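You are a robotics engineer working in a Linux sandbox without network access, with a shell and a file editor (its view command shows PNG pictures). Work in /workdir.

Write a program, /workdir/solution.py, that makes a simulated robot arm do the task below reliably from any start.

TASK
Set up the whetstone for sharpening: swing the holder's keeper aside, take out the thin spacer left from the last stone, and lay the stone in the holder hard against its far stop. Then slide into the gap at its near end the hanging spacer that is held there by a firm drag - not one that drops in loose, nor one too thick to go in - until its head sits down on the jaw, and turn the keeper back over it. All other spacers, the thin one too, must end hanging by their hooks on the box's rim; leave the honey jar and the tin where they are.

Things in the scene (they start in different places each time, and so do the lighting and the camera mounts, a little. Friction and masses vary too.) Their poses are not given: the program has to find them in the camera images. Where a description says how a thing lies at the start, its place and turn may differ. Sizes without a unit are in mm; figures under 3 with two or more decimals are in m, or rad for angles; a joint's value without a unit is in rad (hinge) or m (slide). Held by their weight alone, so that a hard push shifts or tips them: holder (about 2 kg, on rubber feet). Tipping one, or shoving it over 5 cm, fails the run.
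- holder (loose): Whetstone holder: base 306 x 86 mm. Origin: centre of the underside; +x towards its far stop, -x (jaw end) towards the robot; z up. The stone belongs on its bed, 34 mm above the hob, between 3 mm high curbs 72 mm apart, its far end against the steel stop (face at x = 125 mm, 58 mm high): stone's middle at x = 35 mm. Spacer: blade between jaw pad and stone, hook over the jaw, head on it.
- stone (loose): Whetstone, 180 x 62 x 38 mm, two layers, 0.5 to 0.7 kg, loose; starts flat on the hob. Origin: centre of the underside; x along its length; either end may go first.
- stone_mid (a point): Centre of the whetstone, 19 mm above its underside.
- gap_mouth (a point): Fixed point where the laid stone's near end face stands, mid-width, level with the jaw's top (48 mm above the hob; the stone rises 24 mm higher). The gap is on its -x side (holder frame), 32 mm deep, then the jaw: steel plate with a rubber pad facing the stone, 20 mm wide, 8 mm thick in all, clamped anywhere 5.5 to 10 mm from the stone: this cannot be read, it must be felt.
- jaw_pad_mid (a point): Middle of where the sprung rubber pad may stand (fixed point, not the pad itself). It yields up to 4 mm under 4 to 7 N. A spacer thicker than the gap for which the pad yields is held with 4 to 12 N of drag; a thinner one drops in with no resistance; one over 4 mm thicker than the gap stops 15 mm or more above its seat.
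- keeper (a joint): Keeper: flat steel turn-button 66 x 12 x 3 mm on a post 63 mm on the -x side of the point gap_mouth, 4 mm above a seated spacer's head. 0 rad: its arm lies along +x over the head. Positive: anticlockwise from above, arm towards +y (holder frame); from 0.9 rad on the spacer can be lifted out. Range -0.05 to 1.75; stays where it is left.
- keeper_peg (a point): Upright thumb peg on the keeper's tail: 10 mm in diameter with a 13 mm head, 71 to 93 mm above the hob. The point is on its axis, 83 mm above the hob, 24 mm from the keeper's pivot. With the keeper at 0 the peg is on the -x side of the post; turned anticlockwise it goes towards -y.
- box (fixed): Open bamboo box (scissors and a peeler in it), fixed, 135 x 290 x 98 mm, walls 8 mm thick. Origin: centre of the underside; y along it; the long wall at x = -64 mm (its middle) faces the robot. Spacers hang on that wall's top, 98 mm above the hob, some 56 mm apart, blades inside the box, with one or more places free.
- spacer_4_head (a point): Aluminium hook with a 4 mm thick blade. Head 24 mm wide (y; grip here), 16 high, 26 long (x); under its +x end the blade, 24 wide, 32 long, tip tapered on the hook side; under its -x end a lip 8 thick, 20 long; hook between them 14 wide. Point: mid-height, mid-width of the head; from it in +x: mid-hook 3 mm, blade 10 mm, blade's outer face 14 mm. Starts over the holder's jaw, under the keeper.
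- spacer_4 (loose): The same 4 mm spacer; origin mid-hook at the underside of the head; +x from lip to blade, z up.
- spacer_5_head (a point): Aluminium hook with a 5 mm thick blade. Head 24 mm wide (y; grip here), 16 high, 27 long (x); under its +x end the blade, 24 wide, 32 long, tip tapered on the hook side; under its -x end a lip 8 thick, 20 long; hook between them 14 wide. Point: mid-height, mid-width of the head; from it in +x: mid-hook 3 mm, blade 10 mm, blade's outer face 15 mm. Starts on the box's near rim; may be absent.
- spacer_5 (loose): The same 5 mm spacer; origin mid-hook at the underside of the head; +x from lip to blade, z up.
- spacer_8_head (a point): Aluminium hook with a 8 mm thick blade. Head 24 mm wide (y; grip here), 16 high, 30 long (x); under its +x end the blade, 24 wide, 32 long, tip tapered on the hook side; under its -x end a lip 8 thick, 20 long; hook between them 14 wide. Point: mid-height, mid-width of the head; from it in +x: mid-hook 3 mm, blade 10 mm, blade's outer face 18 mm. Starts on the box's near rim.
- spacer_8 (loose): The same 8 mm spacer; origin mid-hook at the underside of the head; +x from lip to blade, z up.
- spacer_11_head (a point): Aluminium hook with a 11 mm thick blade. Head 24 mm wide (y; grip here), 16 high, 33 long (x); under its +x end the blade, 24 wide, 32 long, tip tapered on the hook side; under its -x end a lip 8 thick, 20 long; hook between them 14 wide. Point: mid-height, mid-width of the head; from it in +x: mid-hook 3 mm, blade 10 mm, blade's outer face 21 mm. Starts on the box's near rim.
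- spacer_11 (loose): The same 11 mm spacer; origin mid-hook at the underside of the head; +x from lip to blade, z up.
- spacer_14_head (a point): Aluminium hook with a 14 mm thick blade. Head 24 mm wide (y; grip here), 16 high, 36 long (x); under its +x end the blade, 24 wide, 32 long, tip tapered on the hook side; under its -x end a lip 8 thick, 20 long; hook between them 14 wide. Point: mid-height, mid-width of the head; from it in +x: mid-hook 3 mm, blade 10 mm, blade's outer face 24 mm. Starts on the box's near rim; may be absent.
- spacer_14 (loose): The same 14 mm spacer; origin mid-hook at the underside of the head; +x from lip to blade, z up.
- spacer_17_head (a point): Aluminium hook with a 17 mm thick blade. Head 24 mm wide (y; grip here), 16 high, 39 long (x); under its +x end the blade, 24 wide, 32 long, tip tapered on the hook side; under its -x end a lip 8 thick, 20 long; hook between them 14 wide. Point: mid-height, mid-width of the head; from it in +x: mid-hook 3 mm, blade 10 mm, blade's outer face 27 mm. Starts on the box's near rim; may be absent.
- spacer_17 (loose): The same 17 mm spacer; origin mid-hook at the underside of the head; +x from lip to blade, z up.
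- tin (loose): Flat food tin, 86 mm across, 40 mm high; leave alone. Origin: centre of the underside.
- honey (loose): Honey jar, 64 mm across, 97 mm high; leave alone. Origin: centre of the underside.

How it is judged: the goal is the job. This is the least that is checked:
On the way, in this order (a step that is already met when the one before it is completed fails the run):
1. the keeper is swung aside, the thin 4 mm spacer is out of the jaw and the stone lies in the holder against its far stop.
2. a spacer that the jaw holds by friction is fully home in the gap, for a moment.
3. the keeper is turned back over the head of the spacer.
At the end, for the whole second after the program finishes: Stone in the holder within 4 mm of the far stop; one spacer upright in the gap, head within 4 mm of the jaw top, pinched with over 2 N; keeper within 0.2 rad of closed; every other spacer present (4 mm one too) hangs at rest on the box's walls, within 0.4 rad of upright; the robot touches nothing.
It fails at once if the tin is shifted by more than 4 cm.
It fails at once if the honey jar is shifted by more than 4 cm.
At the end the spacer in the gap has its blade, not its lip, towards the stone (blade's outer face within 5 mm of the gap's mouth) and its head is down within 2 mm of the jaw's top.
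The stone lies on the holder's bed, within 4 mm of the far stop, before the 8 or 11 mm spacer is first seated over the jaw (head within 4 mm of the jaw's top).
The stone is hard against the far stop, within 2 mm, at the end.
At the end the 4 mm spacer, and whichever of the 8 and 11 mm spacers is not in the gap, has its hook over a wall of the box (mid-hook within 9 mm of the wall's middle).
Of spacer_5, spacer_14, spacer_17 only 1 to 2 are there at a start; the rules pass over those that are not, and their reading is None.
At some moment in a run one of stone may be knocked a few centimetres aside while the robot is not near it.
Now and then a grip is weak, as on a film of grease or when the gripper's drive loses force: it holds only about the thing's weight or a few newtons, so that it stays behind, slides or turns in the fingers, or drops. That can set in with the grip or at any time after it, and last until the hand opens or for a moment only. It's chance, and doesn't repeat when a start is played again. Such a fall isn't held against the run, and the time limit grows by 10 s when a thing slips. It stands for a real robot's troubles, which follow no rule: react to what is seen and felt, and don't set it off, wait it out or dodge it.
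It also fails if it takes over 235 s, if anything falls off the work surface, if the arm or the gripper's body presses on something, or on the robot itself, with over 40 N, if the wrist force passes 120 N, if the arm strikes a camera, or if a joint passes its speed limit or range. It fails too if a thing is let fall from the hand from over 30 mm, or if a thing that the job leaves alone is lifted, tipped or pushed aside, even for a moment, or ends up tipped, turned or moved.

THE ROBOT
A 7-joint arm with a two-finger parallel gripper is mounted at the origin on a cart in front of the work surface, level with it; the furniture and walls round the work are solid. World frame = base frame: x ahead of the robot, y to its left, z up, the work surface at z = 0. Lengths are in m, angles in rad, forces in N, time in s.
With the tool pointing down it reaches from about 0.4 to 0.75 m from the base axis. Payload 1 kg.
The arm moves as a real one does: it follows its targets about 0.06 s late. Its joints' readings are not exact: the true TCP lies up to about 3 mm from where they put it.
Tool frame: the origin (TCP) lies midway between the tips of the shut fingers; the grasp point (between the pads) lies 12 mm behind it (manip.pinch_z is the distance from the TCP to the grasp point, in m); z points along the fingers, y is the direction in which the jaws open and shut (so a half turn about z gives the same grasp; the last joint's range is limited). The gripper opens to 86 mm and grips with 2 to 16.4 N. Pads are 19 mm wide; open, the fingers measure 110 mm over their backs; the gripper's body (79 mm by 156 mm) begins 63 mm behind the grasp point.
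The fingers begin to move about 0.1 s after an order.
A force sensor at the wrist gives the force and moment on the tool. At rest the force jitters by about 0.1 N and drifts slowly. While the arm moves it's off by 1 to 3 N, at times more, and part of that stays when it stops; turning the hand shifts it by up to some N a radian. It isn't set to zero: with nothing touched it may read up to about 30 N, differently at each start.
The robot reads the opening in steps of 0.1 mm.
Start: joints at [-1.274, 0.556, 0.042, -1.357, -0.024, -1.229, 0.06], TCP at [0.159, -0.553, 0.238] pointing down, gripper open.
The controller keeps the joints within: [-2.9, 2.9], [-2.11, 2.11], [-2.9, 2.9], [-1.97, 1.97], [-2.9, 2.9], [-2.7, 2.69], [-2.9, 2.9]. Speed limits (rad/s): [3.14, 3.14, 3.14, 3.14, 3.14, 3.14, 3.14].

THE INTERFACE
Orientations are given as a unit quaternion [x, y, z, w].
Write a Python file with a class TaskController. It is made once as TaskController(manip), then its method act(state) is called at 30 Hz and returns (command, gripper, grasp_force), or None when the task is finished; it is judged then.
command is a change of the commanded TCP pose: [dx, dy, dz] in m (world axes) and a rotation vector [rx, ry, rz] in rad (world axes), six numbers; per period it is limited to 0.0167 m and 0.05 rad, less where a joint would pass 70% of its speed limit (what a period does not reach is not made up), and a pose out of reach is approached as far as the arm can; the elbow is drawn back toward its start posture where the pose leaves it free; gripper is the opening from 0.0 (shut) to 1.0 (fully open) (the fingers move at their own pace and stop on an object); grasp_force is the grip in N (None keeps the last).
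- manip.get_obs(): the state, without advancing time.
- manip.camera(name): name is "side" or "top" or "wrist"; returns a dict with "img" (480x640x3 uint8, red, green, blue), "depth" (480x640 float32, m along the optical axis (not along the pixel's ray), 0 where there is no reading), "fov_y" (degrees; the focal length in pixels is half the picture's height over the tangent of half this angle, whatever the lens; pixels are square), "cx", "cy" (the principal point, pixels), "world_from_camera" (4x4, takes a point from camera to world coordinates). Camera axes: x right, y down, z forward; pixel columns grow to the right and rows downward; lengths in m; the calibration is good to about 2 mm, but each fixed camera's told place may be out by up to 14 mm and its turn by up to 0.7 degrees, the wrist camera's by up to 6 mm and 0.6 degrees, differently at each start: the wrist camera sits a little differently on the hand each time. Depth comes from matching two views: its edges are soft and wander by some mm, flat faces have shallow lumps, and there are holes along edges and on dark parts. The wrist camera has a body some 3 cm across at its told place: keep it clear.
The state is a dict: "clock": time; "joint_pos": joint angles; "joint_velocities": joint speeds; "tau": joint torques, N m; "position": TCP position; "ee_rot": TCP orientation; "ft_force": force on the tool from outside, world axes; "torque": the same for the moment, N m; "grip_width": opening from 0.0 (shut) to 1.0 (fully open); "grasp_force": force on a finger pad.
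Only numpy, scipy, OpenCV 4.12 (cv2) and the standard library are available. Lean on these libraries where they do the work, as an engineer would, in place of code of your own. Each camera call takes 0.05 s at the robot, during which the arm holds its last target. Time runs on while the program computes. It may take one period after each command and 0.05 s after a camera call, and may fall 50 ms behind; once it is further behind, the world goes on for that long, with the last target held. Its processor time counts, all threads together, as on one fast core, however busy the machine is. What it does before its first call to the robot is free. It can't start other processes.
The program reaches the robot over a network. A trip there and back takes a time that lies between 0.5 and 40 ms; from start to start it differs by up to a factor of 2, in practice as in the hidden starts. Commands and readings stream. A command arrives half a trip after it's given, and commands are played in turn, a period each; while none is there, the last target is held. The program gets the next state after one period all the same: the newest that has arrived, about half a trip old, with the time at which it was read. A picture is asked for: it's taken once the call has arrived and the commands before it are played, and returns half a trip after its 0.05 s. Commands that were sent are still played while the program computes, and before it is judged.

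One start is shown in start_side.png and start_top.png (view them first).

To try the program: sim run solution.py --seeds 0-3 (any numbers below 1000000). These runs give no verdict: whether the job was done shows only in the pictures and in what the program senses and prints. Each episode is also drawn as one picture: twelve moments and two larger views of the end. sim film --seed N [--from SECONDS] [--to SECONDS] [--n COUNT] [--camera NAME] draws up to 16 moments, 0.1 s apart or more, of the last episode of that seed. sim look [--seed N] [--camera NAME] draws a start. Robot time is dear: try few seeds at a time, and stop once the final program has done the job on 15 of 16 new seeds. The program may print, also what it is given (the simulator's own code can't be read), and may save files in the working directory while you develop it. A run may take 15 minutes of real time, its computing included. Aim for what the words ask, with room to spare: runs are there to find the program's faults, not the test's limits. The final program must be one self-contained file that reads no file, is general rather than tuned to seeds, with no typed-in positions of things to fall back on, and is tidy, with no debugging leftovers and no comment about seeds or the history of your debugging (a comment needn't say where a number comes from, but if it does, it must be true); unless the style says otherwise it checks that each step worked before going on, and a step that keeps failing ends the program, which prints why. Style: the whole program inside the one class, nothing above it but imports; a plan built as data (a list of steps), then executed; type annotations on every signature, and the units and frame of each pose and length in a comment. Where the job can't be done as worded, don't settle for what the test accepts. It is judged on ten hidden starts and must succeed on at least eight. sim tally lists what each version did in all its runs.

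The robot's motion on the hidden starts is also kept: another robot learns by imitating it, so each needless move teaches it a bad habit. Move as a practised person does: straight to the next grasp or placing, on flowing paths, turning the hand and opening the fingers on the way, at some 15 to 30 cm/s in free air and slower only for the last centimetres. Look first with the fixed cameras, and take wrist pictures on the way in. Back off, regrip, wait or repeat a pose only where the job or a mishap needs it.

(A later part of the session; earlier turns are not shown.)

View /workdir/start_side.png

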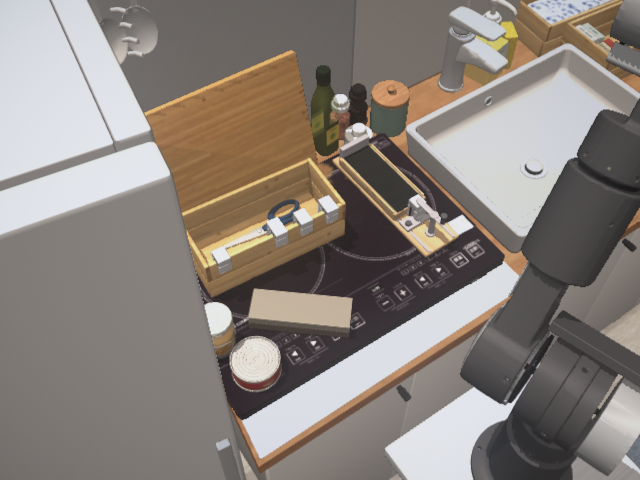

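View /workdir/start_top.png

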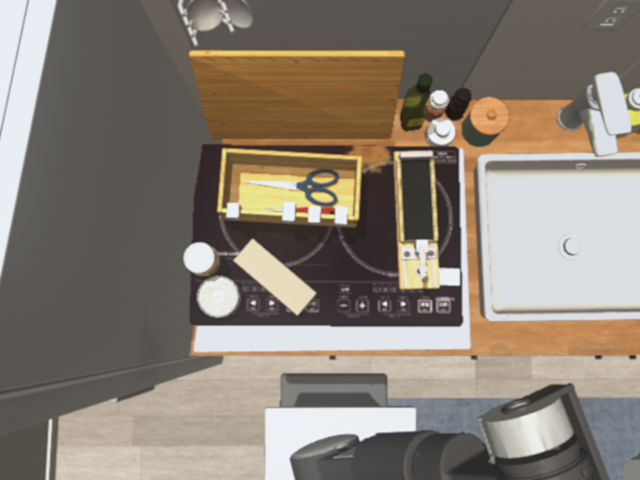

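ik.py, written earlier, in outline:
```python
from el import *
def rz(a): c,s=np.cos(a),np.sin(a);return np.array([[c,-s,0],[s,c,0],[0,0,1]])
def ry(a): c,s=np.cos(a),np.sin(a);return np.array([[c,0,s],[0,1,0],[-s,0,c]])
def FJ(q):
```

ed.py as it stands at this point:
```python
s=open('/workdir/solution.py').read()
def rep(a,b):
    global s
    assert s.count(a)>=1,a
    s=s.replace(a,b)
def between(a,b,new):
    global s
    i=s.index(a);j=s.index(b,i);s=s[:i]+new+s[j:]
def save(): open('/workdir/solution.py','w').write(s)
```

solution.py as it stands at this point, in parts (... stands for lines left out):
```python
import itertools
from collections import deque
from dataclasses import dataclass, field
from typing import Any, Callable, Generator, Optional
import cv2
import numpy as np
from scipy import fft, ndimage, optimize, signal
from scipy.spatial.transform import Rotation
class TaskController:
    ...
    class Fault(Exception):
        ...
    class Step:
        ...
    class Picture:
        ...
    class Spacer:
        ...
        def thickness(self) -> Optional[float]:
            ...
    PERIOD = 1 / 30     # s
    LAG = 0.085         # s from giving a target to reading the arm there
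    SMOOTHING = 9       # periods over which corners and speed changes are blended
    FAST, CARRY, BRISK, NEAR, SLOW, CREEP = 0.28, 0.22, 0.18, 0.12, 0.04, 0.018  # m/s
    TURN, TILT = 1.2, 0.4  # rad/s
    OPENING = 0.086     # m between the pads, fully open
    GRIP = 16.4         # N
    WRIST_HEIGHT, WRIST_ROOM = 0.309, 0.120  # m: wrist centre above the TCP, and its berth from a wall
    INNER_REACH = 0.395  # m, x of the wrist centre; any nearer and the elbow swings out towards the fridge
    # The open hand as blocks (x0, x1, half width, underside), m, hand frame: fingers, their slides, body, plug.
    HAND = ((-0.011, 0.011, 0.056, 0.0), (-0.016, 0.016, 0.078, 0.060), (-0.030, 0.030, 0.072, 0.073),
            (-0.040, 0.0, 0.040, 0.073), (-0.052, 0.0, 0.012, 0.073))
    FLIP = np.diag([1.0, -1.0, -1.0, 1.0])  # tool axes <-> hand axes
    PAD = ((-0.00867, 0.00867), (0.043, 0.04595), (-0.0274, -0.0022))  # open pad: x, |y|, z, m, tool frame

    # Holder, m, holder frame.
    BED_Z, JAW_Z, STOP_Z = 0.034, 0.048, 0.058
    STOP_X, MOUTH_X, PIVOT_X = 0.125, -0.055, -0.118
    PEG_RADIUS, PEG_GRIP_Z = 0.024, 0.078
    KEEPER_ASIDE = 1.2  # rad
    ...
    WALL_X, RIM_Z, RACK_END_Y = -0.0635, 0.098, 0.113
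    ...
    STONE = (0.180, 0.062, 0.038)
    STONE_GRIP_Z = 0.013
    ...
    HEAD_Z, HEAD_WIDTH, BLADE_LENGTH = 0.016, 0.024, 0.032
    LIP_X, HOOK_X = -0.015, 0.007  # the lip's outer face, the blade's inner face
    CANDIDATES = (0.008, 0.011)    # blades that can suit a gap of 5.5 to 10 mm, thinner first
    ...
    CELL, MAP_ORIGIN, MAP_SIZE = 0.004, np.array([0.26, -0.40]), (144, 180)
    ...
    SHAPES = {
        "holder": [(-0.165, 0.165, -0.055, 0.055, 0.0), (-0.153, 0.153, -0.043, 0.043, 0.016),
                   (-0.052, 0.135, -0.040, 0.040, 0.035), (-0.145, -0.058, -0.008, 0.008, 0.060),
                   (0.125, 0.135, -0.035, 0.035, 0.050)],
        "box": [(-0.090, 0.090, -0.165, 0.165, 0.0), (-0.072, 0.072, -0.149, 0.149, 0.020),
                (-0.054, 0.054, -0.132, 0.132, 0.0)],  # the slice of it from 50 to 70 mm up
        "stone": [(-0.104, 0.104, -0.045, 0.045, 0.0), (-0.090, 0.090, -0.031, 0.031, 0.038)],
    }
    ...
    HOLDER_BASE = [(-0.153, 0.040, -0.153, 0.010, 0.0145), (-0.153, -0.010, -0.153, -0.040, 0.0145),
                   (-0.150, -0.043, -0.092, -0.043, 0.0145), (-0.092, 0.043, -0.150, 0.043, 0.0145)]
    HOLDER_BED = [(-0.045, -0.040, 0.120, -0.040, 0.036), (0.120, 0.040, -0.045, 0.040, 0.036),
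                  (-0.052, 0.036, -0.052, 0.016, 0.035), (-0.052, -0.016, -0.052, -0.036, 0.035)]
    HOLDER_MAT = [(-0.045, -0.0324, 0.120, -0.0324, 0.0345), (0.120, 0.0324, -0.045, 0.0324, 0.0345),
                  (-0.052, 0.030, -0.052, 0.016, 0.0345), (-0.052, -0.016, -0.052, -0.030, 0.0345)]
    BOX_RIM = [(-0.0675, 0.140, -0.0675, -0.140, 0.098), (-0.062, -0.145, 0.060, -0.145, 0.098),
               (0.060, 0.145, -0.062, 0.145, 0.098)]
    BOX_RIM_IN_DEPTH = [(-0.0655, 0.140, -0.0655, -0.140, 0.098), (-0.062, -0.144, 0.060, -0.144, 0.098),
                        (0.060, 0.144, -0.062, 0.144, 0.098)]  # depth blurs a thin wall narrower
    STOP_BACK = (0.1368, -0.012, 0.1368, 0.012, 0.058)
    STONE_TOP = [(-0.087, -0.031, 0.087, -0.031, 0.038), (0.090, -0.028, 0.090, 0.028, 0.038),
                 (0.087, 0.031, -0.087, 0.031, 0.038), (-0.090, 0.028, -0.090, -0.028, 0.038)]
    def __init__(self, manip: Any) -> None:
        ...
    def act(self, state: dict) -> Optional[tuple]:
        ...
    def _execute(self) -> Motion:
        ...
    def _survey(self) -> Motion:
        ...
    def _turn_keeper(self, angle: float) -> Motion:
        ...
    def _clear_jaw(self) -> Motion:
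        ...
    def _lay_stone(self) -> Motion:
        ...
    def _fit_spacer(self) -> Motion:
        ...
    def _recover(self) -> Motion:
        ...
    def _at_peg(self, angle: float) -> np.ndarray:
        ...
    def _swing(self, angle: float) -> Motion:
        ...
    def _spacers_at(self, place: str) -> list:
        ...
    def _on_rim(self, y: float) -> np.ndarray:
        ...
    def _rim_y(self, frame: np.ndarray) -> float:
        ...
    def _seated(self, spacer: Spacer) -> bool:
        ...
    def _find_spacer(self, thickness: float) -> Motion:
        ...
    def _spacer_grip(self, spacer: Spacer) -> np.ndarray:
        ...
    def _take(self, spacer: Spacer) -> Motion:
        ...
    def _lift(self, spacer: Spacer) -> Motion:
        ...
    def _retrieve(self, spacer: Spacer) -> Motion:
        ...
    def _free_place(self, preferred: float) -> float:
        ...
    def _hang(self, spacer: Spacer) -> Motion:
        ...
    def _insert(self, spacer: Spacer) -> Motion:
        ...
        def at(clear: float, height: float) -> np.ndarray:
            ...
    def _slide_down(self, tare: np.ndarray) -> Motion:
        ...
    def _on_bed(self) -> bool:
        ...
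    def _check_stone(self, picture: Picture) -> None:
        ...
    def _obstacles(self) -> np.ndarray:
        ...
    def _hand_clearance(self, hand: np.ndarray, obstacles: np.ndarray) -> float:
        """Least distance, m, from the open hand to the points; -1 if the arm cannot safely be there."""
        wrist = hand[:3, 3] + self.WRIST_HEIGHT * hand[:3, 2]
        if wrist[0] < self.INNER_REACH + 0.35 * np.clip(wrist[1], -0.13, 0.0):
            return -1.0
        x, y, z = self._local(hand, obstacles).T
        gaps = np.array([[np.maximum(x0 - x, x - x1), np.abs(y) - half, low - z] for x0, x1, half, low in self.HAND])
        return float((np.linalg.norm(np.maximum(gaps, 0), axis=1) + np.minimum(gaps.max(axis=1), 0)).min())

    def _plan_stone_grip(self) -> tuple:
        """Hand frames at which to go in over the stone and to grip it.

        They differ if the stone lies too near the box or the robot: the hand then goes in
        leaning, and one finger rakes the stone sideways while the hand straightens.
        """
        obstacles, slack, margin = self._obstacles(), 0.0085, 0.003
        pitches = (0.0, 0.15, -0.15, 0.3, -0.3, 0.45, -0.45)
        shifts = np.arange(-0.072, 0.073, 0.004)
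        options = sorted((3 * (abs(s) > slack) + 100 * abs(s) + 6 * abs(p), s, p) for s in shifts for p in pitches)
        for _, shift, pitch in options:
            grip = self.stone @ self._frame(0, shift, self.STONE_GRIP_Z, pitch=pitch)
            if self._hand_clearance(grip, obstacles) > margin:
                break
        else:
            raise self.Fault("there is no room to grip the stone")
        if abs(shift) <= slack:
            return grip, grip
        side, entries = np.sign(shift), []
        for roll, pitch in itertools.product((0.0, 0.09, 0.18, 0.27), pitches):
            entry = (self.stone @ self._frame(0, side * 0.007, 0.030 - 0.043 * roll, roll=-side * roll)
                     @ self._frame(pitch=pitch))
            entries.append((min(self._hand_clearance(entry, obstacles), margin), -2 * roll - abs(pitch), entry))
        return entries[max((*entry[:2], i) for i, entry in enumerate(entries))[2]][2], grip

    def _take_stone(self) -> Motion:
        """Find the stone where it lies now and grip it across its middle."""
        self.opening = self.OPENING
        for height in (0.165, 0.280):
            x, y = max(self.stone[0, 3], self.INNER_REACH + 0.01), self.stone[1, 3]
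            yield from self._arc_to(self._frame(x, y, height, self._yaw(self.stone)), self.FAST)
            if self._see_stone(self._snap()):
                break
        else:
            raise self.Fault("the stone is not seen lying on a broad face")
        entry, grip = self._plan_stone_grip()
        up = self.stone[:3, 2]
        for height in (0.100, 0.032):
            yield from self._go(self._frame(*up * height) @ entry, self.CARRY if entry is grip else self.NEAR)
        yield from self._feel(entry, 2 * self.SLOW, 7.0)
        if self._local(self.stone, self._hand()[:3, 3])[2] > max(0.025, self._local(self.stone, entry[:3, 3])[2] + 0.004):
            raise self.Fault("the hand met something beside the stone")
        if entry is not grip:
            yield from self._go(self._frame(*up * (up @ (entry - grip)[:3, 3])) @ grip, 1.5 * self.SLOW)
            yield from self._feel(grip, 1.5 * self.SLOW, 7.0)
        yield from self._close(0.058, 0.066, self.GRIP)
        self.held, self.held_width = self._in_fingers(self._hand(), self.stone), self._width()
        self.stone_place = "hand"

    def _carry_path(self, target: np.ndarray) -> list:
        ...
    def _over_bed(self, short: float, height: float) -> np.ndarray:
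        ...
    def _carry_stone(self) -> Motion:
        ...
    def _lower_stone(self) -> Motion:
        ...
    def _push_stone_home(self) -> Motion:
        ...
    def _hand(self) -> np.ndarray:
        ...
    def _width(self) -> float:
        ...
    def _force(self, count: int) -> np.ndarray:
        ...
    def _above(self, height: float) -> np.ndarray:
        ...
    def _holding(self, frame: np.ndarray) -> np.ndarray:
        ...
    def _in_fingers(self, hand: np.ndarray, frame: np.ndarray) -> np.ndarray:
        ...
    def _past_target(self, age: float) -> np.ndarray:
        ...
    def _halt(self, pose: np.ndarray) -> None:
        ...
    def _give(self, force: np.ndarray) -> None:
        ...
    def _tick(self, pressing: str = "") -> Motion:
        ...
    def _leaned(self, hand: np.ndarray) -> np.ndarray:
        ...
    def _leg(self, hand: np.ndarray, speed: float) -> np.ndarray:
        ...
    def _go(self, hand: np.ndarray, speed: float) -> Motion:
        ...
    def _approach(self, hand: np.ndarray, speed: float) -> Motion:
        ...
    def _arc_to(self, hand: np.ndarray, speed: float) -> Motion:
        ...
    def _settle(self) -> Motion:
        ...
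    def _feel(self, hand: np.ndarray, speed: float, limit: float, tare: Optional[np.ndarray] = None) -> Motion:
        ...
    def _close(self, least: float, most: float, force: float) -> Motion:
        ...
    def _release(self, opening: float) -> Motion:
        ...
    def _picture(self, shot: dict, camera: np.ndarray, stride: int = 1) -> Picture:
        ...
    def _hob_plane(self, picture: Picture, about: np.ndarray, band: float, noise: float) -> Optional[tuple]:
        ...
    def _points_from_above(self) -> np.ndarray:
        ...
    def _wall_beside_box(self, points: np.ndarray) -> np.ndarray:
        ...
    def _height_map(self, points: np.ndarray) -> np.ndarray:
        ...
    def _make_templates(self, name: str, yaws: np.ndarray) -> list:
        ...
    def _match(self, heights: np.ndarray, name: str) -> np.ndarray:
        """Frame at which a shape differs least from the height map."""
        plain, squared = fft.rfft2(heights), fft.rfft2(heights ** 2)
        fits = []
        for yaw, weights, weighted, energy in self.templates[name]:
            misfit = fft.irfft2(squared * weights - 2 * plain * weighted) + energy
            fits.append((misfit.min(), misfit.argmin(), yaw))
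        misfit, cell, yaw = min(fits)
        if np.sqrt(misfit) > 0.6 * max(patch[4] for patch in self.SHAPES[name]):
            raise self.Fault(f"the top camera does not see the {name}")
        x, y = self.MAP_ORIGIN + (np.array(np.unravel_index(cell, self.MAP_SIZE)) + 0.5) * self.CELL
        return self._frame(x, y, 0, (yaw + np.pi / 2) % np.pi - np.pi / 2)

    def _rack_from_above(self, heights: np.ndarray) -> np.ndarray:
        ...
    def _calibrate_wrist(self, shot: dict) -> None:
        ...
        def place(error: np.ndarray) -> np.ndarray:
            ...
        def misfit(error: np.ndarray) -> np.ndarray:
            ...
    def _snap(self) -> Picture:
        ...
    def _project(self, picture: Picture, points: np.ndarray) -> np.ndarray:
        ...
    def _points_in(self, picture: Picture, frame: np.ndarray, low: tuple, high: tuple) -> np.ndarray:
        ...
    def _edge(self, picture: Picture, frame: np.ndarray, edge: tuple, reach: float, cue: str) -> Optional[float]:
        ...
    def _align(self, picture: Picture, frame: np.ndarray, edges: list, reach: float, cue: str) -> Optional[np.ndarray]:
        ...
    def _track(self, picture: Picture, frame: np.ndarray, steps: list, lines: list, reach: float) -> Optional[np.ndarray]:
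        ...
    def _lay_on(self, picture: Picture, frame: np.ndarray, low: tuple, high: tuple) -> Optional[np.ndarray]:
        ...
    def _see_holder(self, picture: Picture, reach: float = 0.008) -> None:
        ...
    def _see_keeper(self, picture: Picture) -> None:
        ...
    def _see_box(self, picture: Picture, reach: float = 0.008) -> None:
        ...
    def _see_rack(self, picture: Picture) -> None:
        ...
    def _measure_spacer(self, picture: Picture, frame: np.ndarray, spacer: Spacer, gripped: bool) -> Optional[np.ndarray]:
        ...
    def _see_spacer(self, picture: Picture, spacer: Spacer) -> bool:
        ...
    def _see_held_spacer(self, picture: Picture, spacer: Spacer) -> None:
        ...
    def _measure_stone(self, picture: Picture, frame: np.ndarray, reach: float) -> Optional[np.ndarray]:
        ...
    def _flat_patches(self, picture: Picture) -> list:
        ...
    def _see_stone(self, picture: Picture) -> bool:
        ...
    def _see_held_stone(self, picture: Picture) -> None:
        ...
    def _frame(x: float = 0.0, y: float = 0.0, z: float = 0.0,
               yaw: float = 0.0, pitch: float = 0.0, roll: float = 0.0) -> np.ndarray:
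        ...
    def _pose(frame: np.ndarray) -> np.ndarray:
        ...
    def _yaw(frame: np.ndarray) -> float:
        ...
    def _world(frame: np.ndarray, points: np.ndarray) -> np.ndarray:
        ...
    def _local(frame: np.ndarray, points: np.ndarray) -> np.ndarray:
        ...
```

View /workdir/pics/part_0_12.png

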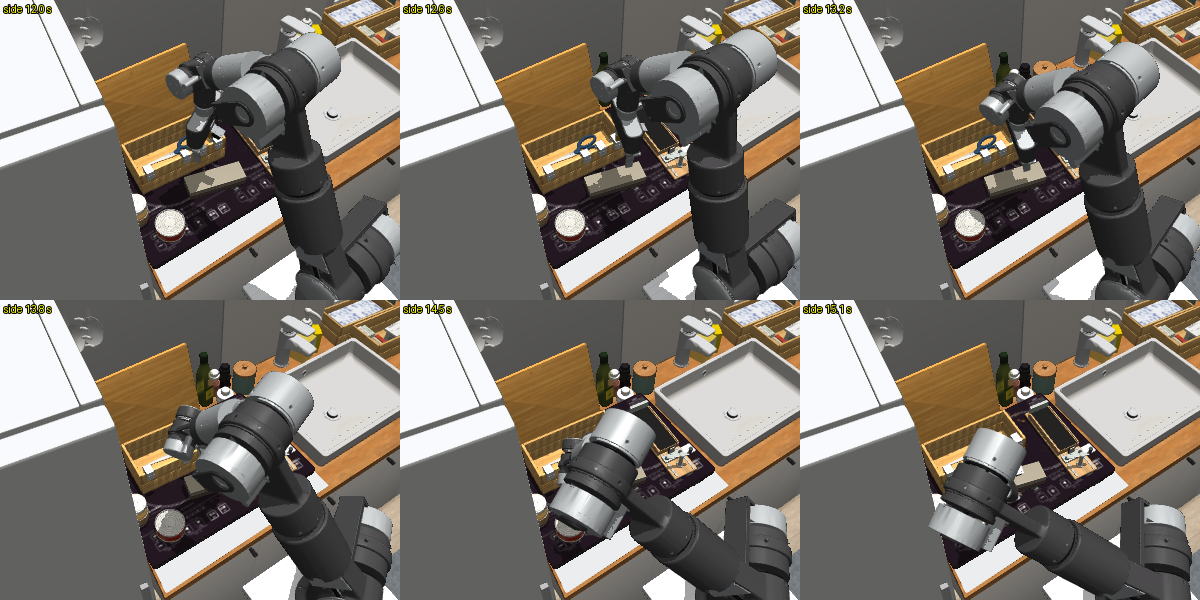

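```bash
cd /workdir && cat > mp.py <<'E'
from ik import *
from solution import TaskController as TC
W=np.array([0,1,1,1,1,1,0.])
log,_=pickle.load(open(glob.glob('d/r_*2659.log')[0],'rb'))
qs=np.array(log[335][0]['joint_pos']);hs=tool(log[335][0])@TC.FLIP
def run(ways,q=qs,h=hs):
    m=9;a=TC._pose(h)
    for b,n in ways:
        for p in np.linspace(a,b,n):
            f=TC._frame(*p);q=step(q,f[:3,3],f[:3,:3],.01,W);P,_,_,c=FJ(q);m=min(m,c)
        a=b
    return m,q[2],np.linalg.norm(P-f[:3,3])
if __name__=='__main__':
  print('   ',np.arange(.35,.44,.01))
  for y in np.arange(-.12,.2,.03):
    o=[run([([max(x,.42),y,.165,1,0,0],40),([x,y,.013,1,0,0],50),([x,y,.013,1,0,0],20),([x,y,.09,1,0,0],20)]) for x in np.arange(.35,.44,.01)]
    print(round(y,2),' '.join('%4d/%.1f'%(m*1000,q) for m,q,e in o))
E
python3 mp.py
```

```text
    [0.35 0.36 0.37 0.38 0.39 0.4  0.41 0.42 0.43 0.44]
-0.12   84/-0.9  104/-0.8  123/-0.7  125/-0.6  125/-0.5  125/-0.4  125/-0.3  125/-0.2  125/-0.1  125/-0.0
-0.09   34/-1.0   63/-0.9   86/-0.8  107/-0.6  125/-0.5  125/-0.4  125/-0.4  125/-0.3  125/-0.2  125/-0.1
-0.06  -11/-1.2   21/-1.0   51/-0.8   75/-0.7   97/-0.6  116/-0.5  125/-0.4  125/-0.3  125/-0.2  125/-0.1
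-0.03  -36/-1.4  -13/-1.0   20/-0.9   47/-0.8   71/-0.6   91/-0.5  110/-0.4  125/-0.3  125/-0.2  125/-0.1
0.0  -57/-1.4  -37/-1.1   -3/-0.9   25/-0.8   49/-0.7   70/-0.5   89/-0.4  107/-0.3  124/-0.3  125/-0.2
0.03  -75/-1.4  -50/-1.0  -16/-0.9   11/-0.8   35/-0.6   55/-0.5   73/-0.4   91/-0.3  107/-0.2  123/-0.1
0.06  -88/-1.2  -52/-1.0  -20/-0.8    4/-0.7   26/-0.6   45/-0.5   62/-0.4   79/-0.3   95/-0.2  110/-0.1
0.09  -69/-1.0  -44/-0.9  -18/-0.8    3/-0.6   23/-0.5   40/-0.4   56/-0.4   71/-0.3   86/-0.2  101/-0.1
0.12   16/-0.9    8/-0.8   -7/-0.7    6/-0.6   23/-0.5   38/-0.4   53/-0.3   67/-0.2   81/-0.1   95/-0.0
0.15   40/-0.8   30/-0.7   20/-0.6   16/-0.5   27/-0.4   40/-0.3   53/-0.2   67/-0.1   79/-0.0   83/0.0
0.18   59/-0.6   47/-0.5   36/-0.4   31/-0.3   34/-0.3   45/-0.2   56/-0.1   68/-0.0   70/0.0   70/0.0
```

```bash
cd /workdir && cat > pg.py <<'E'
from mp import *
import sys
t=TC(None);F=TC._frame
def setup(box,ys,stone):
    t.box=F(box[0],box[1],0,box[2]);t.stone=F(stone[0],stone[1],0,stone[2]);t.holder=F(.53,-.17,0,0);t.keeper=1.2
    t.fridge=F(0,.405,0,-.135);t.spacers=[t.Spacer(t._on_rim(y),'rim') for y in ys]
def test():
    try: e,g=t._plan_stone_grip()
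    except t.Fault: return None
    s=t.stone;P=lambda f:TC._pose(t._leaned(f))
    w=[(np.array([max(s[0,3],.405),s[1,3],.165,t._yaw(s),0,0]),40),(P(F(z=.1)@e),15 if e is g else 35),(P(F(z=.03)@e),12),(P(e),12)]
    if e is not g: w+=[(P(F(z=(e-g)[2,3])@g),30),(P(g),8)]
    w+=[(P(g),15),(P(F(z=.08)@g),20)]
    return run(w)[0],t._hand_clearance(e,t._obstacles()),TC._pose(np.linalg.inv(s)@e),TC._pose(np.linalg.inv(s)@g)
if __name__=='__main__':
  setup((.5963,.0875,-.078),(-.1117,-.057,.1125,0),(.4515,.034,1.3248));print(test())
  rng=np.random.default_rng(0);n=0;bad=0
  for i in range(int(sys.argv[1])):
    box=(rng.uniform(.595,.65),rng.uniform(.04,.15),rng.uniform(-.1,.1));ys=rng.choice(np.arange(-2,3)*.056,rng.integers(4,6),replace=False)
    st=(rng.uniform(.385,.51),rng.uniform(-.04,.14),rng.choice([-1,1])*rng.uniform(.6,1.57));setup(box,ys,st)
    c=t._local(t.box,t._world(t.stone,np.array([[a,b,0] for a in(-.09,.09) for b in(-.031,.031)])))
    gap=-.0675-c[:,0].max()
    if gap<0: continue
    r=test();n+=1
    if r is None or r[0]<.02 or r[1]<.002: bad+=1;print(np.round(st,3),'gap %.3f'%gap,r and (round(r[0],3),round(r[1],4),r[2].round(3),r[3].round(3)))
  print(n,bad)
E
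python3 pg.py 300
```

```text
(np.float64(0.038535142591215134), 0.0032874467005750835, array([ 0.    ,  0.007 ,  0.0261,  0.0278, -0.2987, -0.0942]), array([ 0.   ,  0.024,  0.013, -0.   ,  0.   ,  0.   ]))
[ 0.487  0.073 -1.53 ] gap 0.023 (np.float64(0.038), -0.001, array([ 0.   , -0.007,  0.018,  0.   ,  0.   ,  0.27 ]), array([ 0.   , -0.036,  0.013, -0.   ,  0.   ,  0.   ]))
[ 0.49   0.036 -1.545] gap 0.008 (np.float64(0.042), -0.0082, array([ 0.   , -0.007,  0.018,  0.04 ,  0.145,  0.273]), array([-0.   , -0.052,  0.013, -0.   ,  0.   ,  0.   ]))
[0.471 0.108 1.47 ] gap 0.023 (np.float64(-0.007), -0.0008, array([ 0.   ,  0.007,  0.022,  0.086, -0.442, -0.199]), array([0.   , 0.032, 0.013, 0.   , 0.   , 0.   ]))
[ 0.486  0.041 -1.451] gap 0.039 (np.float64(-0.009), 0.0058, array([ 0.   , -0.008,  0.013, -0.   , -0.3  ,  0.   ]), array([ 0.   , -0.008,  0.013, -0.   , -0.3  ,  0.   ]))
[ 0.485 -0.018 -1.198] gap 0.007 (np.float64(-0.031), 0.0035, array([ 0.   , -0.008,  0.013,  0.   , -0.45 ,  0.   ]), array([ 0.   , -0.008,  0.013,  0.   , -0.45 ,  0.   ]))
[ 0.482  0.096 -1.421] gap 0.015 (np.float64(0.03), -0.0043, array([-0.   , -0.007,  0.018,  0.128,  0.433,  0.298]), array([-0.   , -0.044,  0.013, -0.   ,  0.   ,  0.   ]))
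[0.474 0.083 1.417] gap 0.012 (np.float64(0.001), -0.0067, array([ 0.   ,  0.007,  0.018, -0.082,  0.289, -0.282]), array([0.   , 0.04 , 0.013, 0.   , 0.   , 0.   ]))
[ 0.5    0.021 -1.341] gap 0.023 (np.float64(-0.042), 0.0034, array([ 0.   , -0.008,  0.013,  0.   , -0.45 , -0.   ]), array([ 0.   , -0.008,  0.013,  0.   , -0.45 , -0.   ]))
[ 0.502  0.127 -0.984] gap 0.001 (np.float64(-0.024), 0.0061, array([ 0.   , -0.004,  0.013, -0.   , -0.3  ,  0.   ]), array([ 0.   , -0.004,  0.013, -0.   , -0.3  ,  0.   ]))
[ 0.495  0.02  -1.243] gap 0.009 (np.float64(0.004), 0.006, array([ 0.   , -0.008,  0.013, -0.   , -0.3  ,  0.   ]), array([ 0.   , -0.008,  0.013, -0.   , -0.3  ,  0.   ]))
[ 0.468  0.122 -0.844] gap 0.001 (np.float64(0.02), 0.007, array([ 0.   ,  0.   ,  0.013, -0.   , -0.15 , -0.   ]), array([ 0.   ,  0.   ,  0.013, -0.   , -0.15 , -0.   ]))
[0.491 0.107 1.313] gap 0.010 (np.float64(-0.01), 0.004, array([ 0.   ,  0.007,  0.022,  0.086, -0.442, -0.199]), array([ 0.   ,  0.036,  0.013, -0.   ,  0.   ,  0.   ]))
[0.487 0.071 1.411] gap 0.004 (np.float64(-0.015), -0.0045, array([ 0.   ,  0.007,  0.018,  0.128, -0.433, -0.298]), array([ 0.   ,  0.048,  0.013, -0.   ,  0.   ,  0.   ]))
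[ 0.457  0.022 -1.336] gap 0.015 (np.float64(-0.047), 0.0043, array([ 0.   , -0.008,  0.013, -0.   , -0.45 ,  0.   ]), array([ 0.   , -0.008,  0.013, -0.   , -0.45 ,  0.   ]))
[ 0.472  0.045 -1.295] gap 0.002 (np.float64(-0.029), 0.0022, array([ 0.   , -0.007,  0.026, -0.043, -0.448,  0.1  ]), array([ 0.   , -0.016,  0.013, -0.   , -0.3  , -0.   ]))
[ 0.491  0.028 -1.21 ] gap 0.013 (np.float64(0.011), 0.0036, array([ 0.   , -0.007,  0.026, -0.028, -0.299,  0.094]), array([ 0.   , -0.024,  0.013, -0.   ,  0.   ,  0.   ]))
248 16
```

```bash
cd /workdir && python3 - <<'E'
from ed import *
rep("""        if wrist[0] < self.INNER_REACH + 0.35 * np.clip(wrist[1], -0.13, 0.0):
            return -1.0
""","""        if wrist[0] < self.INNER_REACH + 0.25 * np.clip(wrist[1], -0.13, 0.0) or wrist[1] > hand[1, 3] + 0.050:
            return -1.0  # either would swing the elbow out to the fridge
""")
rep("(0.0, 0.09, 0.18, 0.27), pitches","np.arange(0.0, 0.37, 0.06), pitches")
save()
E
python3 pg.py 700
```

```text
(np.float64(0.02308618354169513), 0.0058316765838534596, array([ 0.    ,  0.007 ,  0.0248,  0.037 , -0.2978, -0.1256]), array([ 0.   ,  0.024,  0.013, -0.   ,  0.   ,  0.   ]))
[ 0.487  0.073 -1.53 ] gap 0.023 (np.float64(-0.008), 0.005, array([ 0.   , -0.007,  0.015,  0.169,  0.419,  0.396]), array([ 0.   , -0.036,  0.013, -0.   ,  0.   ,  0.   ]))
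[ 0.49   0.036 -1.545] gap 0.008 (np.float64(0.022), -0.0053, array([ 0.   , -0.007,  0.015,  0.169,  0.419,  0.396]), array([-0.   , -0.052,  0.013, -0.   ,  0.   ,  0.   ]))
[0.471 0.108 1.47 ] gap 0.023 (np.float64(-0.007), -0.0008, array([ 0.   ,  0.007,  0.022,  0.086, -0.442, -0.199]), array([0.   , 0.032, 0.013, 0.   , 0.   , 0.   ]))
[ 0.482  0.096 -1.421] gap 0.015 (np.float64(-0.005), -0.0007, array([-0.   , -0.007,  0.015,  0.169,  0.419,  0.396]), array([-0.   , -0.044,  0.013, -0.   ,  0.   ,  0.   ]))
[0.474 0.083 1.417] gap 0.012 (np.float64(0.0), -0.0073, array([ 0.   ,  0.007,  0.022,  0.086, -0.442, -0.199]), array([0.   , 0.04 , 0.013, 0.   , 0.   , 0.   ]))
[ 0.468  0.122 -0.844] gap 0.001 (np.float64(0.02), 0.007, array([ 0.   ,  0.   ,  0.013, -0.   , -0.15 , -0.   ]), array([ 0.   ,  0.   ,  0.013, -0.   , -0.15 , -0.   ]))
[0.491 0.107 1.313] gap 0.010 (np.float64(0.016), 0.004, array([ 0.   ,  0.007,  0.017,  0.   ,  0.   , -0.3  ]), array([ 0.   ,  0.036,  0.013, -0.   ,  0.   ,  0.   ]))
[0.487 0.071 1.411] gap 0.004 (np.float64(-0.002), -0.0052, array([ 0.   ,  0.007,  0.02 ,  0.114, -0.436, -0.265]), array([ 0.   ,  0.048,  0.013, -0.   ,  0.   ,  0.   ]))
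[ 0.472  0.045 -1.295] gap 0.002 (np.float64(0.021), 0.0012, array([ 0.   , -0.007,  0.015,  0.109,  0.28 ,  0.375]), array([ 0.   , -0.036,  0.013,  0.   ,  0.   ,  0.   ]))
[0.487 0.137 1.442] gap 0.016 (np.float64(-0.027), 0.0064, array([ 0.   ,  0.007,  0.02 ,  0.114, -0.436, -0.265]), array([ 0.   ,  0.036,  0.013, -0.   ,  0.   ,  0.   ]))
[0.501 0.024 1.554] gap 0.018 (np.float64(0.02), 0.0049, array([ 0.   ,  0.007,  0.015,  0.109, -0.28 , -0.375]), array([0.   , 0.04 , 0.013, 0.   , 0.   , 0.   ]))
[0.506 0.127 1.469] gap 0.023 (np.float64(-0.02), -0.0007, array([ 0.   ,  0.007,  0.017,  0.142, -0.429, -0.331]), array([0.   , 0.04 , 0.013, 0.   , 0.   , 0.   ]))
[0.471 0.138 1.374] gap 0.013 (np.float64(0.02), -0.0036, array([ 0.   ,  0.007,  0.022,  0.027, -0.148, -0.182]), array([0.   , 0.032, 0.013, 0.   , 0.   , 0.   ]))
[0.473 0.124 1.301] gap 0.000 (np.float64(-0.018), -0.0038, array([ 0.   ,  0.007,  0.025,  0.058, -0.447, -0.133]), array([0.   , 0.04 , 0.013, 0.   , 0.   , 0.   ]))
[0.51  0.097 1.552] gap 0.014 (np.float64(-0.012), -0.0025, array([ 0.   ,  0.007,  0.015,  0.109, -0.28 , -0.375]), array([0.   , 0.048, 0.013, 0.   , 0.   , 0.   ]))
[0.483 0.094 1.457] gap 0.029 (np.float64(-0.005), 0.0035, array([ 0.   ,  0.007,  0.02 ,  0.073, -0.291, -0.251]), array([0.   , 0.032, 0.013, 0.   , 0.   , 0.   ]))
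[ 0.461  0.107 -1.561] gap 0.045 (np.float64(0.004), 0.0041, array([ 0.   , -0.008,  0.013, -0.   , -0.15 ,  0.   ]), array([ 0.   , -0.008,  0.013, -0.   , -0.15 ,  0.   ]))
[0.472 0.108 1.332] gap 0.005 (np.float64(0.022), 0.0003, array([ 0.   ,  0.007,  0.022,  0.027, -0.148, -0.182]), array([0.   , 0.036, 0.013, 0.   , 0.   , 0.   ]))
[ 0.499  0.043 -1.42 ] gap 0.002 (np.float64(0.035), -0.0013, array([-0.   , -0.007,  0.017, -0.045, -0.143,  0.303]), array([-0.   , -0.04 ,  0.013,  0.   ,  0.   ,  0.   ]))
[ 0.496  0.12  -1.234] gap 0.004 (np.float64(-0.002), 0.0067, array([-0.   , -0.007,  0.015,  0.053,  0.14 ,  0.364]), array([-0.   , -0.036,  0.013, -0.   ,  0.   ,  0.   ]))
567 20
```

```bash
cd /workdir && cat > pg2.py <<'E'
from pg import *
def tr(ways,q=qs,h=hs):
    a=TC._pose(h)
    for b,n in ways:
        for p in np.linspace(a,b,n):
            f=TC._frame(*p);q=step(q,f[:3,3],f[:3,:3],.01,W);P,_,_,c=FJ(q)
        print(np.round(b,3),q.round(2),round(c,3));a=b
for yaw in(-1.56,1.56):
 for p in(0,.15):
  pp=p*np.sign(yaw);tr([([.461,.107,.165,yaw,0,0],40),([.453,.107,.113,yaw,pp,0],15),([.453,.107,.013,yaw,pp,0],25),([.453,.107,.013,yaw,pp,0],15)]);print()
log,_=pickle.load(open(glob.glob('d/r_*2660.log')[0],'rb'))
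for l in log[420:530:10]: print(l[1].round(3),np.round(l[0]['joint_pos'],2))
print(qs,TC._pose(hs))
E
python3 pg2.py
```

```text
[ 0.461  0.107  0.165 -1.56   0.     0.   ] [ 0.6   0.6  -0.48 -1.66  0.32 -0.96  1.56] 0.069
[ 0.453  0.107  0.113 -1.56  -0.     0.   ] [ 0.56  0.65 -0.42 -1.75  0.34 -0.82  1.55] 0.06
[ 0.453  0.107  0.013 -1.56  -0.     0.   ] [ 0.47  0.79 -0.29 -1.82  0.38 -0.58  1.51] 0.045
[ 0.453  0.107  0.013 -1.56  -0.     0.   ] [ 0.46  0.78 -0.27 -1.83  0.35 -0.58  1.53] 0.049

[ 0.461  0.107  0.165 -1.56   0.     0.   ] [ 0.6   0.6  -0.48 -1.66  0.32 -0.96  1.56] 0.069
[ 0.453  0.107  0.113 -1.56  -0.15   0.   ] [ 0.7   0.71 -0.5  -1.71  0.23 -0.84  1.7 ] 0.032
[ 0.453  0.107  0.013 -1.56  -0.15   0.   ] [ 0.63  0.85 -0.38 -1.79  0.25 -0.61  1.71] 0.004
[ 0.453  0.107  0.013 -1.56  -0.15   0.   ] [ 0.62  0.84 -0.36 -1.79  0.22 -0.61  1.73] 0.007

[0.461 0.107 0.165 1.56  0.    0.   ] [ 0.13  0.41  0.2  -1.84 -0.1  -0.9  -1.18] 0.171
[0.453 0.107 0.113 1.56  0.    0.   ] [ 0.17  0.48  0.16 -1.92 -0.11 -0.75 -1.18] 0.154
[0.453 0.107 0.013 1.56  0.    0.   ] [ 0.22  0.68  0.08 -1.96 -0.11 -0.5  -1.17] 0.119
[0.453 0.107 0.013 1.56  0.    0.   ] [ 0.23  0.68  0.07 -1.96 -0.09 -0.51 -1.19] 0.117

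[0.461 0.107 0.165 1.56  0.    0.   ] [ 0.13  0.41  0.2  -1.84 -0.1  -0.9  -1.18] 0.171
[0.453 0.107 0.113 1.56  0.15  0.   ] [ 0.3   0.52  0.1  -1.88 -0.26 -0.82 -0.99] 0.127
[0.453 0.107 0.013 1.56  0.15  0.   ] [ 0.36  0.72  0.02 -1.93 -0.29 -0.57 -0.94] 0.083
[0.453 0.107 0.013 1.56  0.15  0.   ] [ 0.37  0.72  0.01 -1.92 -0.27 -0.57 -0.96] 0.08

[ 0.536  0.093  0.143 -0.147 -0.001  0.   ] [ 0.25  0.65 -0.06 -1.58  0.04 -0.92  0.28]
[ 0.502  0.085  0.152 -0.526 -0.001  0.   ] [ 0.3   0.59 -0.13 -1.62  0.09 -0.94  0.53]
[ 0.467  0.076  0.157 -0.93  -0.     0.   ] [ 0.38  0.55 -0.24 -1.7   0.16 -0.91  0.87]
[ 0.431  0.067  0.163 -1.336 -0.     0.   ] [ 0.46  0.52 -0.35 -1.77  0.22 -0.89  1.21]
[ 0.422  0.062  0.149 -1.466  0.     0.   ] [ 0.52  0.5  -0.43 -1.82  0.26 -0.88  1.42]
[ 0.424  0.057  0.076 -1.475  0.001  0.001] [ 0.47  0.6  -0.4  -1.88  0.33 -0.72  1.37]
[ 0.424  0.057  0.029 -1.475  0.001  0.001] [ 0.42  0.71 -0.34 -1.92  0.4  -0.58  1.3 ]
[ 0.424  0.057  0.013 -1.475  0.001  0.001] [ 0.4   0.76 -0.31 -1.93  0.44 -0.52  1.27]
[ 0.424  0.057  0.013 -1.475  0.001  0.001] [ 0.4   0.76 -0.31 -1.93  0.44 -0.52  1.26]
[ 0.424  0.057  0.023 -1.475  0.001  0.001] [ 0.4   0.76 -0.31 -1.93  0.44 -0.52  1.26]
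[ 0.424  0.058  0.043 -1.475  0.001  0.001] [ 0.42  0.73 -0.33 -1.92  0.42 -0.56  1.28]
[ 0.2613  0.5799 -0.0972 -1.6217  0.0667 -0.9394  0.0354] [ 0.518   0.079   0.1493  0.1053 -0.0038  0.0009]
```

```bash
cd /workdir && python3 - <<'E'
from ed import *
between("        obstacles, slack, margin = self._obstacles()","    def _take_stone",'''        obstacles, slack, margin = self._obstacles(), 0.0085, 0.003
        shifts = sorted(np.arange(-0.072, 0.073, 0.004), key=abs)
        plans = []
        for pitch in (0.0, 0.15, -0.15, 0.3, -0.3, 0.45, -0.45):
            grips = ((y, self.stone @ self._frame(0, y, self.STONE_GRIP_Z, pitch=pitch)) for y in shifts)
            shift, grip = next(((y, g) for y, g in grips if self._hand_clearance(g, obstacles) > margin), (0.0, None))
            if grip is None:
                continue
            if abs(shift) <= slack:
                plans.append((abs(pitch) + 15 * abs(shift), grip, grip))
                if pitch == 0.0:
                    break
                continue
            for roll in np.arange(0.0, 0.31, 0.06):
                entry = (self.stone @ self._frame(0, np.sign(shift) * 0.007, 0.030 - 0.043 * roll, roll=-np.sign(shift) * roll)
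                         @ self._frame(pitch=pitch))
                lack = max(margin - self._hand_clearance(entry, obstacles), 0.0)
                plans.append((0.5 + abs(pitch) + 2 * roll + 300 * lack, entry, grip))
        if not plans:
            raise self.Fault("there is no room to grip the stone")
        return min(plans, key=lambda plan: plan[0])[1:]

''')
rep("return self._frame(x, y, 0, (yaw + np.pi / 2) % np.pi - np.pi / 2)","return self._frame(x, y, 0, (yaw - self.LEAST_YAW) % np.pi + self.LEAST_YAW)")
rep("    # The open hand as blocks","    LEAST_YAW = -1.25    # rad; so does turning the hand further clockwise than this\n    # The open hand as blocks")
save()
E
sed -i 's/rng.choice(\[-1,1\])\*rng.uniform(.6,1.57))/(rng.uniform(.6,2.6)+1.25)%np.pi-1.25)/' pg.py; python3 pg.py 900
```

```text
(np.float64(0.12536184578565013), 0.0058316765838534596, array([ 0.    ,  0.007 ,  0.0248,  0.037 , -0.2978, -0.1256]), array([ 0.   ,  0.016,  0.013,  0.   , -0.3  , -0.   ]))
[ 0.471  0.077 -1.165] gap 0.003 (np.float64(0.01), 0.0019, array([-0.   , -0.007,  0.022, -0.027, -0.148,  0.182]), array([-0.   , -0.024,  0.013,  0.   , -0.15 , -0.   ]))
[0.386 0.013 1.401] gap 0.116 (np.float64(0.017), 0.0646, array([ 0.   , -0.004,  0.013, -0.   ,  0.15 ,  0.   ]), array([ 0.   , -0.004,  0.013, -0.   ,  0.15 ,  0.   ]))
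[0.493 0.12  1.62 ] gap 0.019 (np.float64(0.048), -0.0048, array([-0.   ,  0.007,  0.017,  0.045, -0.143, -0.303]), array([-0.   ,  0.044,  0.013, -0.   , -0.15 ,  0.   ]))
[0.481 0.097 1.703] gap 0.016 (np.float64(0.093), -0.0014, array([-0.   ,  0.007,  0.017,  0.091, -0.286, -0.313]), array([ 0.   ,  0.04 ,  0.013, -0.   , -0.3  ,  0.   ]))
[0.494 0.018 1.567] gap 0.012 (np.float64(0.125), -0.0045, array([ 0.   ,  0.007,  0.017,  0.142, -0.429, -0.331]), array([ 0.   ,  0.044,  0.013, -0.   , -0.45 ,  0.   ]))
[ 0.447  0.101 -1.144] gap 0.012 (np.float64(0.017), 0.0034, array([ 0.   , -0.004,  0.013,  0.   , -0.15 ,  0.   ]), array([ 0.   , -0.004,  0.013,  0.   , -0.15 ,  0.   ]))
[0.386 0.034 1.469] gap 0.112 (np.float64(0.014), 0.0465, array([ 0.   , -0.008,  0.013,  0.   ,  0.15 ,  0.   ]), array([ 0.   , -0.008,  0.013,  0.   ,  0.15 ,  0.   ]))
[0.49  0.041 1.72 ] gap 0.007 (np.float64(0.125), -0.0055, array([-0.   ,  0.007,  0.017,  0.091, -0.286, -0.313]), array([-0.   ,  0.052,  0.013, -0.   , -0.3  ,  0.   ]))
[0.488 0.098 1.327] gap 0.015 (np.float64(0.125), -0.0006, array([-0.   ,  0.007,  0.022,  0.086, -0.442, -0.199]), array([-0.   ,  0.028,  0.013,  0.   , -0.45 , -0.   ]))
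[0.491 0.108 1.814] gap 0.005 (np.float64(0.018), 0.0064, array([ 0.   ,  0.007,  0.017,  0.   ,  0.   , -0.3  ]), array([ 0.   ,  0.032,  0.013, -0.   ,  0.   ,  0.   ]))
[0.473 0.044 1.66 ] gap 0.023 (np.float64(0.11), 0.0007, array([ 0.   ,  0.007,  0.017,  0.091, -0.286, -0.313]), array([ 0.   ,  0.036,  0.013,  0.   , -0.3  , -0.   ]))
[0.387 0.095 1.423] gap 0.131 (np.float64(0.014), 0.0822, array([ 0.   , -0.004,  0.013, -0.   ,  0.15 , -0.   ]), array([ 0.   , -0.004,  0.013, -0.   ,  0.15 , -0.   ]))
[ 0.459  0.107 -1.249] gap 0.017 (np.float64(0.012), 0.0034, array([-0.   , -0.008,  0.013,  0.   , -0.15 , -0.   ]), array([-0.   , -0.008,  0.013,  0.   , -0.15 , -0.   ]))
[0.47  0.136 1.608] gap 0.027 (np.float64(0.112), -0.0026, array([ 0.   ,  0.007,  0.022,  0.055, -0.295, -0.188]), array([ 0.   ,  0.036,  0.013, -0.   , -0.3  ,  0.   ]))
[0.494 0.052 1.718] gap 0.004 (np.float64(0.034), 0.0003, array([-0.   ,  0.007,  0.017,  0.   ,  0.   , -0.3  ]), array([-0.   ,  0.04 ,  0.013,  0.   ,  0.   ,  0.   ]))
[ 0.491 -0.03   1.629] gap 0.007 (np.float64(0.125), -0.0073, array([ 0.   ,  0.007,  0.017,  0.091, -0.286, -0.313]), array([ 0.   ,  0.052,  0.013,  0.   , -0.3  , -0.   ]))
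[0.482 0.011 1.683] gap 0.017 (np.float64(0.069), 0.0014, array([ 0.   ,  0.007,  0.02 ,  0.   ,  0.   , -0.24 ]), array([ 0.   ,  0.036,  0.013, -0.   ,  0.   ,  0.   ]))
[0.504 0.107 1.52 ] gap 0.008 (np.float64(0.099), -0.0084, array([ 0.   ,  0.007,  0.017,  0.091, -0.286, -0.313]), array([ 0.   ,  0.052,  0.013, -0.   , -0.3  ,  0.   ]))
[0.493 0.009 1.479] gap 0.002 (np.float64(0.05), -0.0044, array([ 0.   ,  0.007,  0.017,  0.   ,  0.   , -0.3  ]), array([0.   , 0.052, 0.013, 0.   , 0.   , 0.   ]))
[0.48  0.043 1.715] gap 0.007 (np.float64(0.125), -0.0038, array([-0.   ,  0.007,  0.017,  0.091, -0.286, -0.313]), array([-0.   ,  0.048,  0.013, -0.   , -0.3  ,  0.   ]))
[0.469 0.043 1.852] gap 0.021 (np.float64(0.017), 0.0038, array([ 0.   ,  0.007,  0.022, -0.027,  0.148, -0.182]), array([ 0.   ,  0.024,  0.013, -0.   ,  0.15 , -0.   ]))
[0.507 0.058 1.559] gap 0.009 (np.float64(0.019), -0.0084, array([ 0.   ,  0.007,  0.017, -0.045,  0.143, -0.303]), array([0.   , 0.048, 0.013, 0.   , 0.15 , 0.   ]))
[0.505 0.079 1.622] gap 0.011 (np.float64(0.014), -0.0024, array([ 0.   ,  0.007,  0.017, -0.045,  0.143, -0.303]), array([0.   , 0.044, 0.013, 0.   , 0.15 , 0.   ]))
[0.496 0.122 1.231] gap 0.000 (np.float64(0.064), -0.0032, array([ 0.   ,  0.007,  0.02 ,  0.036, -0.146, -0.243]), array([-0.   ,  0.04 ,  0.013,  0.   , -0.15 , -0.   ]))
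705 24
```

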